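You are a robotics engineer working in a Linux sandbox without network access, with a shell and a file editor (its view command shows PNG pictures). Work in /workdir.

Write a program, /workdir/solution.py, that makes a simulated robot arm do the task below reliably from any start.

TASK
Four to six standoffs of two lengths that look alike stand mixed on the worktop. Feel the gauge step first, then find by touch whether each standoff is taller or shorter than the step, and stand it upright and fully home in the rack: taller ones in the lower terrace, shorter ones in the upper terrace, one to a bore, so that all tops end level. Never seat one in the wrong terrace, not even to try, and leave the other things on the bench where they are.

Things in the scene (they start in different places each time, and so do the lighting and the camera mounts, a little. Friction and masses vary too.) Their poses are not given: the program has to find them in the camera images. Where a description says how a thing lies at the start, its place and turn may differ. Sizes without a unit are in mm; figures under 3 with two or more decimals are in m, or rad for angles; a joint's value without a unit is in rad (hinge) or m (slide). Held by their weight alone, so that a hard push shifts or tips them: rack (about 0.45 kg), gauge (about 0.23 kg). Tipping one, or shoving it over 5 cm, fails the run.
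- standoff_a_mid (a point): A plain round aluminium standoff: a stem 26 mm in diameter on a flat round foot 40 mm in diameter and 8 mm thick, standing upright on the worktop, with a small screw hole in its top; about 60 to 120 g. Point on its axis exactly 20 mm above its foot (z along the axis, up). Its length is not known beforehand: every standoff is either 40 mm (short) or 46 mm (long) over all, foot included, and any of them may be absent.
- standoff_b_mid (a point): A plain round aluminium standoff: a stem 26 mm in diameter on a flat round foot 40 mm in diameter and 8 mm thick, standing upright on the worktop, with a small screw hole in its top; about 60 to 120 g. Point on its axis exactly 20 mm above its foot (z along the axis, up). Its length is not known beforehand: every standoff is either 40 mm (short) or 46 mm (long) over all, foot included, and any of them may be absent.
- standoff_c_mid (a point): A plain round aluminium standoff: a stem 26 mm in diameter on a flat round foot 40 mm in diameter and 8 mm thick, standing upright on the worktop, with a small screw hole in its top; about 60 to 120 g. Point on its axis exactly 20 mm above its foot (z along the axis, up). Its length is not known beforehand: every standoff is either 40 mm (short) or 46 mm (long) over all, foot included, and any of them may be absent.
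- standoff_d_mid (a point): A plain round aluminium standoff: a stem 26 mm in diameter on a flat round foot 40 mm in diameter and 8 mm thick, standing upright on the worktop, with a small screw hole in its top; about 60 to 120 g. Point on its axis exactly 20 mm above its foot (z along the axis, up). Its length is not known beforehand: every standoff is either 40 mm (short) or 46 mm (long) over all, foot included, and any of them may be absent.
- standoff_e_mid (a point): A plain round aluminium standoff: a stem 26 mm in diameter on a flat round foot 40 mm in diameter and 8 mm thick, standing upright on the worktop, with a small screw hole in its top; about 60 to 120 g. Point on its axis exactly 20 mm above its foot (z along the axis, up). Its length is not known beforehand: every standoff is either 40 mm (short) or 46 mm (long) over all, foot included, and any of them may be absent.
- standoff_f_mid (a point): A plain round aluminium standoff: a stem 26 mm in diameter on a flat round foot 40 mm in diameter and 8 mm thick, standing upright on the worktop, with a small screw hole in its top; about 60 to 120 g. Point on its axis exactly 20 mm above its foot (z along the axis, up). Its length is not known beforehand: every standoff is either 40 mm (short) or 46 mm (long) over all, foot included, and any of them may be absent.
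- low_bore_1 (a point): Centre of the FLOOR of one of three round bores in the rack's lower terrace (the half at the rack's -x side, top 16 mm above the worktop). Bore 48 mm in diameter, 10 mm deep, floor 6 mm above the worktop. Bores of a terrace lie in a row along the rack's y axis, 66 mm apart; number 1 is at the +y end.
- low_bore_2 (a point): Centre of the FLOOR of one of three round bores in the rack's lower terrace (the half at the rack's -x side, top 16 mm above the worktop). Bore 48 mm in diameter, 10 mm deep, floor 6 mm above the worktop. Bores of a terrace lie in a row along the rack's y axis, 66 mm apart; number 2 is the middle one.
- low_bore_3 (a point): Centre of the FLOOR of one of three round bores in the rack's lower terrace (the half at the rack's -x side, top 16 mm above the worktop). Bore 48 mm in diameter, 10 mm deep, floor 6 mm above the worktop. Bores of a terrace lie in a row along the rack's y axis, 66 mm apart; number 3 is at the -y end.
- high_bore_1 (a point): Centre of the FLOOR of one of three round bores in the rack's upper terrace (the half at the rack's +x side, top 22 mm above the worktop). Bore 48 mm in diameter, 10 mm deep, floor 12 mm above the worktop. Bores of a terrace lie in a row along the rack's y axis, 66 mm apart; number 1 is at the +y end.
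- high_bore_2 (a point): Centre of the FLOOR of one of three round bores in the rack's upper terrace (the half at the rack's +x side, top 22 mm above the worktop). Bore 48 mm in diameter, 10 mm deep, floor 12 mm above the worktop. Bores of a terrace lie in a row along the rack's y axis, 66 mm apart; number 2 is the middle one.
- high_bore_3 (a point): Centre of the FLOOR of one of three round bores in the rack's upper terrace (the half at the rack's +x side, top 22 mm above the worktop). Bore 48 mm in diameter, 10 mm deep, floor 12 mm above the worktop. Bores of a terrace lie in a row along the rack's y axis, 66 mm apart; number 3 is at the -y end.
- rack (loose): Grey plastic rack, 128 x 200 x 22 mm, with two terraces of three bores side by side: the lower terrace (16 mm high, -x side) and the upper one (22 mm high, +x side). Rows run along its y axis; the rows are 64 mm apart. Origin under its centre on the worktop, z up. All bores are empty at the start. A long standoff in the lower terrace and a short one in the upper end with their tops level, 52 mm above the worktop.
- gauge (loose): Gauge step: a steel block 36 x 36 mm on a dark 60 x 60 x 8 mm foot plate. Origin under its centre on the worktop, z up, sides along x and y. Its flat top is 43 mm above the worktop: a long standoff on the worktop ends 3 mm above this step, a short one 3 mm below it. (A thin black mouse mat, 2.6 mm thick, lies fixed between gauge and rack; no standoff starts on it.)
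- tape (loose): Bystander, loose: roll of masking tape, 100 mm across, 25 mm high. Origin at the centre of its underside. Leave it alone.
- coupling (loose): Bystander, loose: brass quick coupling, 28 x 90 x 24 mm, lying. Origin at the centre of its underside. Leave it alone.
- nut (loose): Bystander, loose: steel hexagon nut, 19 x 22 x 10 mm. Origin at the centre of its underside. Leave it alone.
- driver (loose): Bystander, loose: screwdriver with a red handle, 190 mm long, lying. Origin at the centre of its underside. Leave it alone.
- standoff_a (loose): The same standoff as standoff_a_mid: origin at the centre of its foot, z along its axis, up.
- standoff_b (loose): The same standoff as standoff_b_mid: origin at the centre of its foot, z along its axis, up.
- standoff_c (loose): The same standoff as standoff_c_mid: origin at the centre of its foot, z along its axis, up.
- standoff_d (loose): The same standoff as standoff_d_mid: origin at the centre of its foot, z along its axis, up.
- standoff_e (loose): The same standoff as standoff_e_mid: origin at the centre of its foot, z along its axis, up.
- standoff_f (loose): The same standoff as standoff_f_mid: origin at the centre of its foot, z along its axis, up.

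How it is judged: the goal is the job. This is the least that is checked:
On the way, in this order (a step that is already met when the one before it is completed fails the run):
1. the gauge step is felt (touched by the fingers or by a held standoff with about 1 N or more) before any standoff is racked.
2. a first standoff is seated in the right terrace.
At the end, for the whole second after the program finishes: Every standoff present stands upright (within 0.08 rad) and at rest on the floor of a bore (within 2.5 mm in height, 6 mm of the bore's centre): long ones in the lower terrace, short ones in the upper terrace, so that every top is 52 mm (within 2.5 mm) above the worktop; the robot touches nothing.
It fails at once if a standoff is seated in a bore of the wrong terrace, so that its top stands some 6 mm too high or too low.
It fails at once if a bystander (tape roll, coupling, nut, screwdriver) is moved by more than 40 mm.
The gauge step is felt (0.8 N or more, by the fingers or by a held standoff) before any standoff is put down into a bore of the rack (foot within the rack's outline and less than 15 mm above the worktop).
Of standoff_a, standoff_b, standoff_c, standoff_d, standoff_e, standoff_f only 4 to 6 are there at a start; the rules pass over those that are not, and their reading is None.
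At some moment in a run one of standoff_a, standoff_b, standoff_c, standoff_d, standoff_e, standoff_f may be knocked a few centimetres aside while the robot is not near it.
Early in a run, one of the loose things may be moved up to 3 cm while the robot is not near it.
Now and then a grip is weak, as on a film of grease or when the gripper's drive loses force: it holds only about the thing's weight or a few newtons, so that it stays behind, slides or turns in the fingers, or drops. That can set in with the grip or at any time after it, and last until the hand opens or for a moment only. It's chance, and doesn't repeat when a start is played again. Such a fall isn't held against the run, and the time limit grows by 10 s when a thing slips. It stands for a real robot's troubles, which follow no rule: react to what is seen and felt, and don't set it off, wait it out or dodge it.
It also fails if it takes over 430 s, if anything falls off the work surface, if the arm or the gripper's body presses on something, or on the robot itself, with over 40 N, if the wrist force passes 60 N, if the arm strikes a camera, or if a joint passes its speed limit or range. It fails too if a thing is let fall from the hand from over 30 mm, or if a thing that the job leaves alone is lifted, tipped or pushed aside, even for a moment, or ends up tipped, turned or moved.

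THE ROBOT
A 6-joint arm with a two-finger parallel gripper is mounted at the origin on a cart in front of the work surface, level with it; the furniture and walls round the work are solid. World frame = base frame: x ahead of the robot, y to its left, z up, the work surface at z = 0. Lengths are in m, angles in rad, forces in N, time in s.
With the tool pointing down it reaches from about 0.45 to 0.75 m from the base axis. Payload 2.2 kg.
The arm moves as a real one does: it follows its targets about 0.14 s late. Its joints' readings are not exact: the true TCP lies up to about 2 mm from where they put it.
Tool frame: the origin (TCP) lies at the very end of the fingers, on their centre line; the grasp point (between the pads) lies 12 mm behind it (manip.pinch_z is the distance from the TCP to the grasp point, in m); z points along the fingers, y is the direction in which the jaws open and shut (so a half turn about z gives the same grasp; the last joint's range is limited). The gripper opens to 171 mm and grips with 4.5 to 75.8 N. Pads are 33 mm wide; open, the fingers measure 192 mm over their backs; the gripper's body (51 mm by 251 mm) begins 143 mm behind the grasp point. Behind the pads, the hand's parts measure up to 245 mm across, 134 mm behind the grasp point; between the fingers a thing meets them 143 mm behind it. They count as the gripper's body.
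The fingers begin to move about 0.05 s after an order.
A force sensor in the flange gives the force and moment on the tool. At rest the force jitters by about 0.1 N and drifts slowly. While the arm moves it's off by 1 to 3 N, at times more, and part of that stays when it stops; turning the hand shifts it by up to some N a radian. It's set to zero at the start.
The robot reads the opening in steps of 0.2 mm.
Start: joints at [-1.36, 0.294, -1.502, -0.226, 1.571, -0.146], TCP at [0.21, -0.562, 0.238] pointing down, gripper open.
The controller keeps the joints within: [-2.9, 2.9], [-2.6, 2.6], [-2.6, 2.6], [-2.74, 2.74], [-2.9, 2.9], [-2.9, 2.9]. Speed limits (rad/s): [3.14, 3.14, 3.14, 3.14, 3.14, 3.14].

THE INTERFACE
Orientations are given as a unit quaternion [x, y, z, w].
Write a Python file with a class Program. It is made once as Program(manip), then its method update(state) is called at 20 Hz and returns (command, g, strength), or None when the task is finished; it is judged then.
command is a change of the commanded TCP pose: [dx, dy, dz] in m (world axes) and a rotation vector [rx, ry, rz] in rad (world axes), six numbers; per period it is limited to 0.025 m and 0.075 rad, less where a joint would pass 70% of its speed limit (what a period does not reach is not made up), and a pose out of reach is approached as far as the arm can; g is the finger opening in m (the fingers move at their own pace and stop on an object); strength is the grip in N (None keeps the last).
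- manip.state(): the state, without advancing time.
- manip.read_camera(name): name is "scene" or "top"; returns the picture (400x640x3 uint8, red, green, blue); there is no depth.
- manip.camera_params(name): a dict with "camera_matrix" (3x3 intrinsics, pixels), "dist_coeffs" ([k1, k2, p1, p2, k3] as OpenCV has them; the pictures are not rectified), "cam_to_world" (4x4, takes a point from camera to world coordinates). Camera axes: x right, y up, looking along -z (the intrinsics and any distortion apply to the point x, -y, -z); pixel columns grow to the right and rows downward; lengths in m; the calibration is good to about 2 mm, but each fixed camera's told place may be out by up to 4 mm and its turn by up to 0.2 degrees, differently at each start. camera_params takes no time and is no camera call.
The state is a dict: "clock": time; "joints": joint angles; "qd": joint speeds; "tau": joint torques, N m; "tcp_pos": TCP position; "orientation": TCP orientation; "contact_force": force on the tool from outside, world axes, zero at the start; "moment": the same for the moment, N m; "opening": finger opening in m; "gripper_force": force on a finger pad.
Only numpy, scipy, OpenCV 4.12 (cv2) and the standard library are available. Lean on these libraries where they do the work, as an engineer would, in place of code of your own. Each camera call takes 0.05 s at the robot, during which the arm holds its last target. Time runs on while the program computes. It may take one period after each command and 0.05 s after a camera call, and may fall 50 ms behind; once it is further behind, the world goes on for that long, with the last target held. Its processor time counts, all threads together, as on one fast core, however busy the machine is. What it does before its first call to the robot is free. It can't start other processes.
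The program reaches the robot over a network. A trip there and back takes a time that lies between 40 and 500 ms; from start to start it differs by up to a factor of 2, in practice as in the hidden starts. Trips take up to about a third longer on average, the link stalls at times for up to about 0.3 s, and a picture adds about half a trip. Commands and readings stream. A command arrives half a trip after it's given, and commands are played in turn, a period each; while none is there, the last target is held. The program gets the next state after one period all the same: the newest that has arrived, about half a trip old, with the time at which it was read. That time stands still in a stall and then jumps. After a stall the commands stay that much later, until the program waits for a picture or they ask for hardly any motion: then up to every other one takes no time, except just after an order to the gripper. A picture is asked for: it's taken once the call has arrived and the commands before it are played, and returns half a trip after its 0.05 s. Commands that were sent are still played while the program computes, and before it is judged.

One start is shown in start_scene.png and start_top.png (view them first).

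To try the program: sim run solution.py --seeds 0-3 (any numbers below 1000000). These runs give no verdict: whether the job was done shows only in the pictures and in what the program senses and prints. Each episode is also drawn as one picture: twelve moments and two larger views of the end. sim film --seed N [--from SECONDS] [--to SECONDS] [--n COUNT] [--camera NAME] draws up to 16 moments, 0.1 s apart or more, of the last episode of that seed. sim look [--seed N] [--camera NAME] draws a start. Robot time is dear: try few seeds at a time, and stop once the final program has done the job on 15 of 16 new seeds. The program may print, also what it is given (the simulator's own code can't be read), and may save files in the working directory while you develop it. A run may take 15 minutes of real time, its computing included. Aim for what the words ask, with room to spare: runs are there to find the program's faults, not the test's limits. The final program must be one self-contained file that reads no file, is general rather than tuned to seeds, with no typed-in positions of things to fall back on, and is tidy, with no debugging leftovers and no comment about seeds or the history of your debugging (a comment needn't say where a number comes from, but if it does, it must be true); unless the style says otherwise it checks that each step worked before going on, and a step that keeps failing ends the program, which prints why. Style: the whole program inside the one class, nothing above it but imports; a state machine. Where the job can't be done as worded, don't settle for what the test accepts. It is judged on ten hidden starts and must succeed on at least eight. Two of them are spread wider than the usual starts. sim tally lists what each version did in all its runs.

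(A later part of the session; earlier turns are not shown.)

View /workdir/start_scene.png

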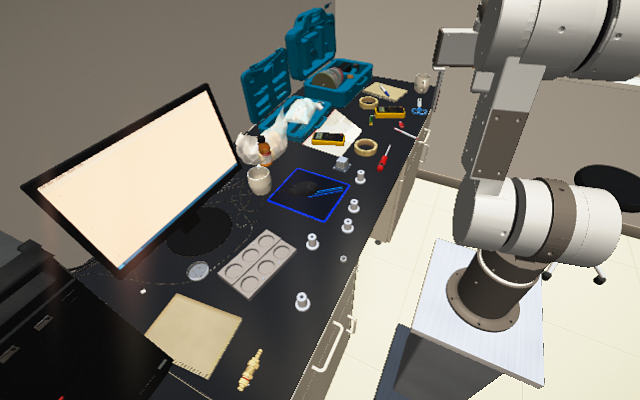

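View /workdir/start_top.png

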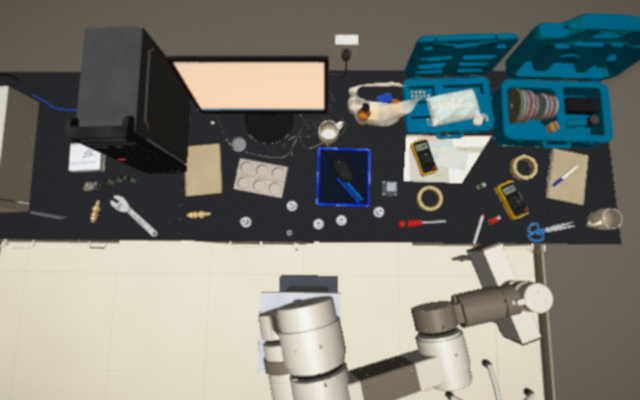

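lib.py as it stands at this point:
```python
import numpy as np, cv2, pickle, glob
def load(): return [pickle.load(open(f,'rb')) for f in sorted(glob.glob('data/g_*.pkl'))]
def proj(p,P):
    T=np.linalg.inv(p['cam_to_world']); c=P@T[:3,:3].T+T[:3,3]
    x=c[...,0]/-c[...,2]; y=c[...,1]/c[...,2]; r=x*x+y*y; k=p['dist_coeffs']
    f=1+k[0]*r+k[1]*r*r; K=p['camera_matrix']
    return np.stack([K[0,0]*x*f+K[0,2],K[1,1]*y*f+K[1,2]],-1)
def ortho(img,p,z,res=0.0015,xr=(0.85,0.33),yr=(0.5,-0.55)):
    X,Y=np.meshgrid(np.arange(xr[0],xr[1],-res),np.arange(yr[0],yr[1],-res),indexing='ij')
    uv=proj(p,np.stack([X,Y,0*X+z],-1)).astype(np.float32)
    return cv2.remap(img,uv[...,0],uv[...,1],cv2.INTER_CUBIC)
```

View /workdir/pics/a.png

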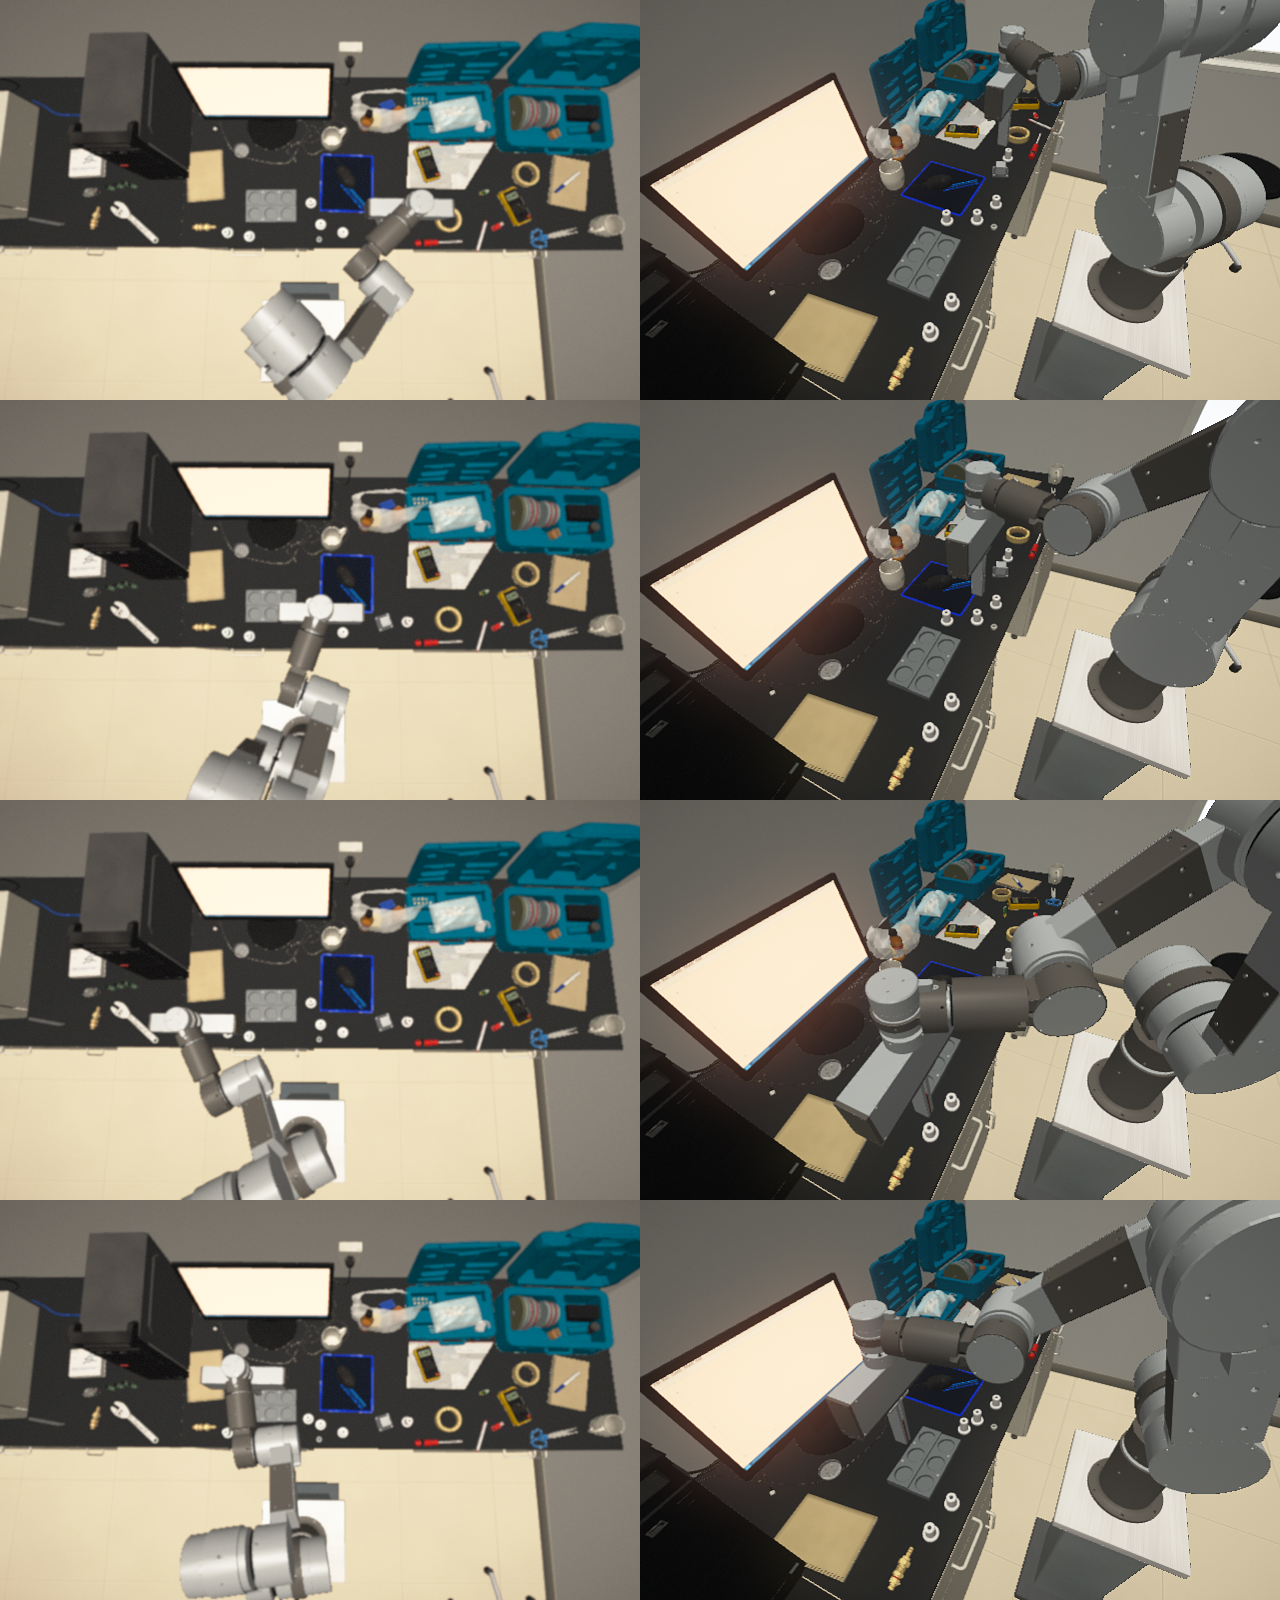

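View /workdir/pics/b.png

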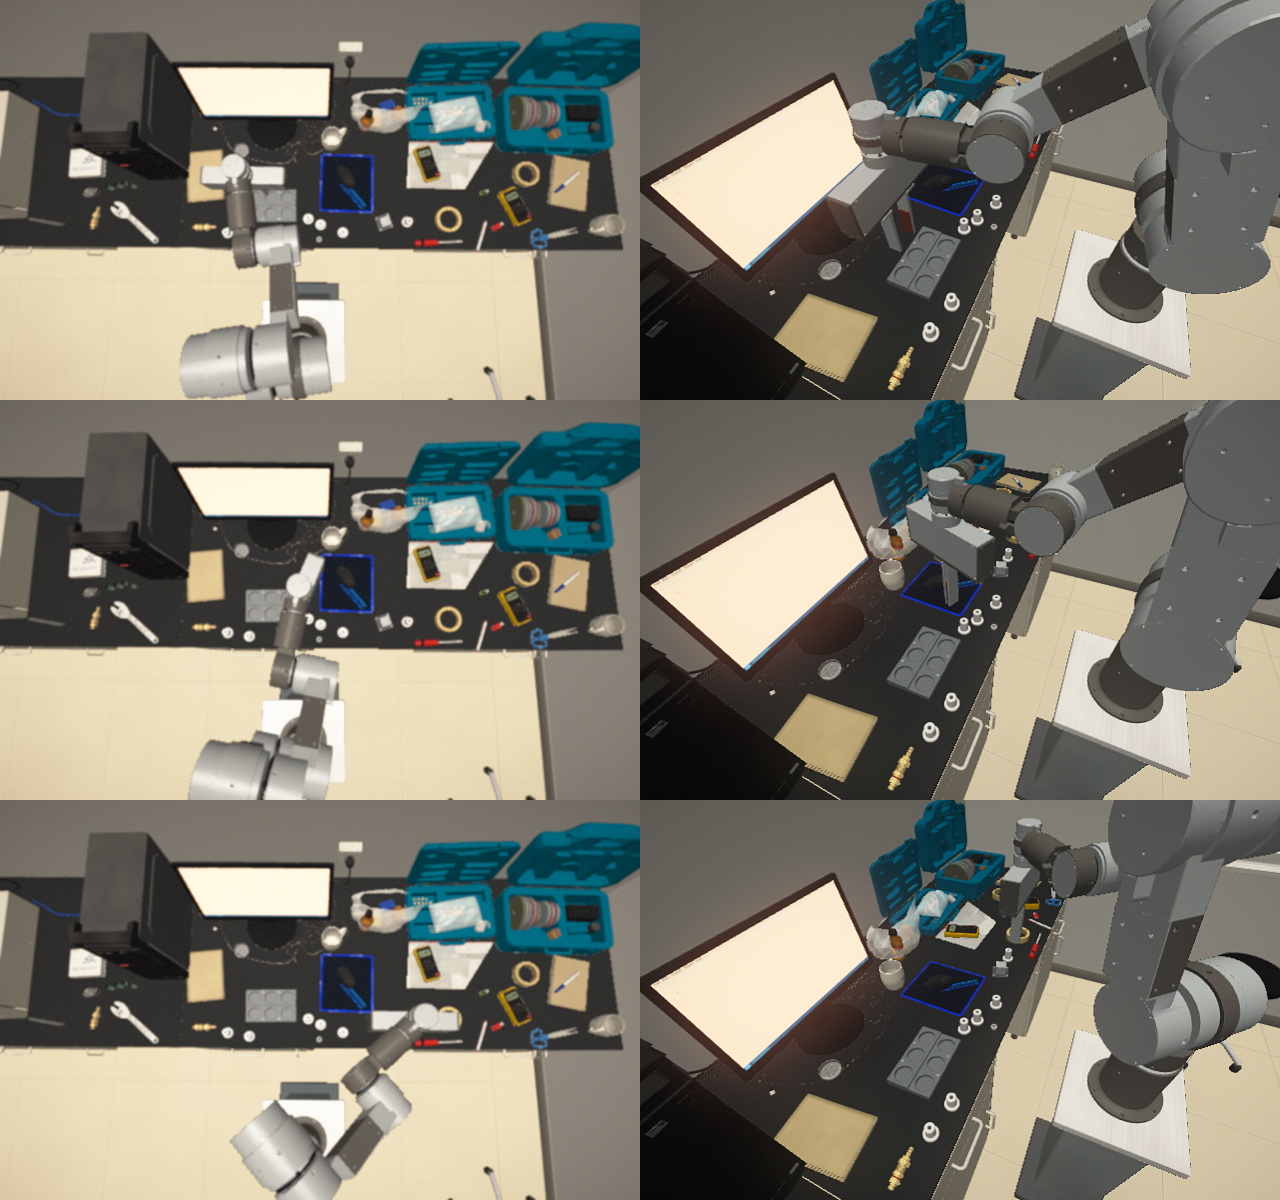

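```bash
cd /workdir; cat > kin.py <<'E'
import pickle,numpy as np
from scipy.optimize import least_squares
from scipy.spatial.transform import Rotation as R
from lib import *
L,P=pickle.load(open('data/e1.pkl','rb'))
np.set_printoptions(suppress=True,precision=4,linewidth=200)
for i in (0,96,340,696,972,1212,1368): print(L[i]['joints'],L[i]['tcp_pos'],R.from_quat(L[i]['orientation']).as_matrix()[:,2])
Q=np.array([l['joints'] for l in L]);T=np.array([l['tcp_pos'] for l in L])
def fk(a,Q):
    t2=Q[:,1]; t3=t2-Q[:,2]; t4=t3+Q[:,3]
    r=a[1]*np.sin(t2)+a[2]*np.sin(t3)+a[3]*np.sin(t4)+a[4]*np.cos(t4)*np.sin(Q[:,4])
    z=a[0]+a[1]*np.cos(t2)+a[2]*np.cos(t3)+a[3]*np.cos(t4)-a[4]*np.sin(t4)*np.sin(Q[:,4])
    y=a[5]+a[6]*np.cos(Q[:,4])
    c=(r+1j*y)*np.exp(1j*Q[:,0]); return np.c_[c.real,c.imag,z]
s=least_squares(lambda a:(fk(a,Q)-T).ravel(),[.2,.4,.4,.2,.3,0,.3]); print(s.x,abs(s.fun).max())
d=load()[0]
def tri(a,b):
    return least_squares(lambda X:np.r_[proj(d['top_p'],X)-a,proj(d['scene_p'],X)-b],[.8,.2,.2]).x
print('mon TR',tri([333,65],[194,72]),'BR',tri([331,116],[229,163]),'TL',tri([175,63],[2,186]),'BL',tri([200,115],[107,278]))
print('pc',tri([188,180],[162,362]))
E
python3 kin.py
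```

```text
[-1.3603  0.3022 -1.5024 -0.2203  1.5709 -0.1463] [ 0.2091 -0.5598  0.2326] [-0.0027  0.0132 -0.9999]
[-0.7792  0.3431 -1.8809 -0.6641  1.5786 -0.7792] [ 0.4615 -0.3294  0.1259] [ 0.0133 -0.0021 -0.9999]
[-0.7792  0.5446 -1.9588 -0.9468  1.5786 -0.7792] [ 0.4623 -0.3302  0.0433] [ 0.0155 -0.0044 -0.9999]
[-0.3422  0.2409 -2.3881 -1.0714  1.5733 -0.3422] [ 0.4465 -0.0654  0.0599] [ 0.0133 -0.0021 -0.9999]
[ 0.475   0.384  -2.1509 -0.9749  1.5629  0.4749] [0.4125 0.3076 0.0599] [ 0.0132 -0.0021 -0.9999]
[ 0.144   0.3792 -1.8291 -0.6503  1.5669  0.1439] [0.5555 0.1677 0.1259] [ 0.0133 -0.002  -0.9999]
[-0.1886  0.1607 -2.1202 -0.7151  1.5835 -1.3886] [ 0.5006 -0.0024  0.1262] [ 0.0073  0.0115 -0.9999]
[ 0.3192  0.3147  0.2872  0.2224  0.3176  0.0874 -0.3176] 3.3306690738754696e-16
mon TR [ 0.9019 -0.1036  0.3934] BR [ 0.8801 -0.1065  0.0714] TL [0.9184 0.3948 0.3746] BL [0.8569 0.4011 0.0999]
pc [0.6321 0.4813 0.0204]
```

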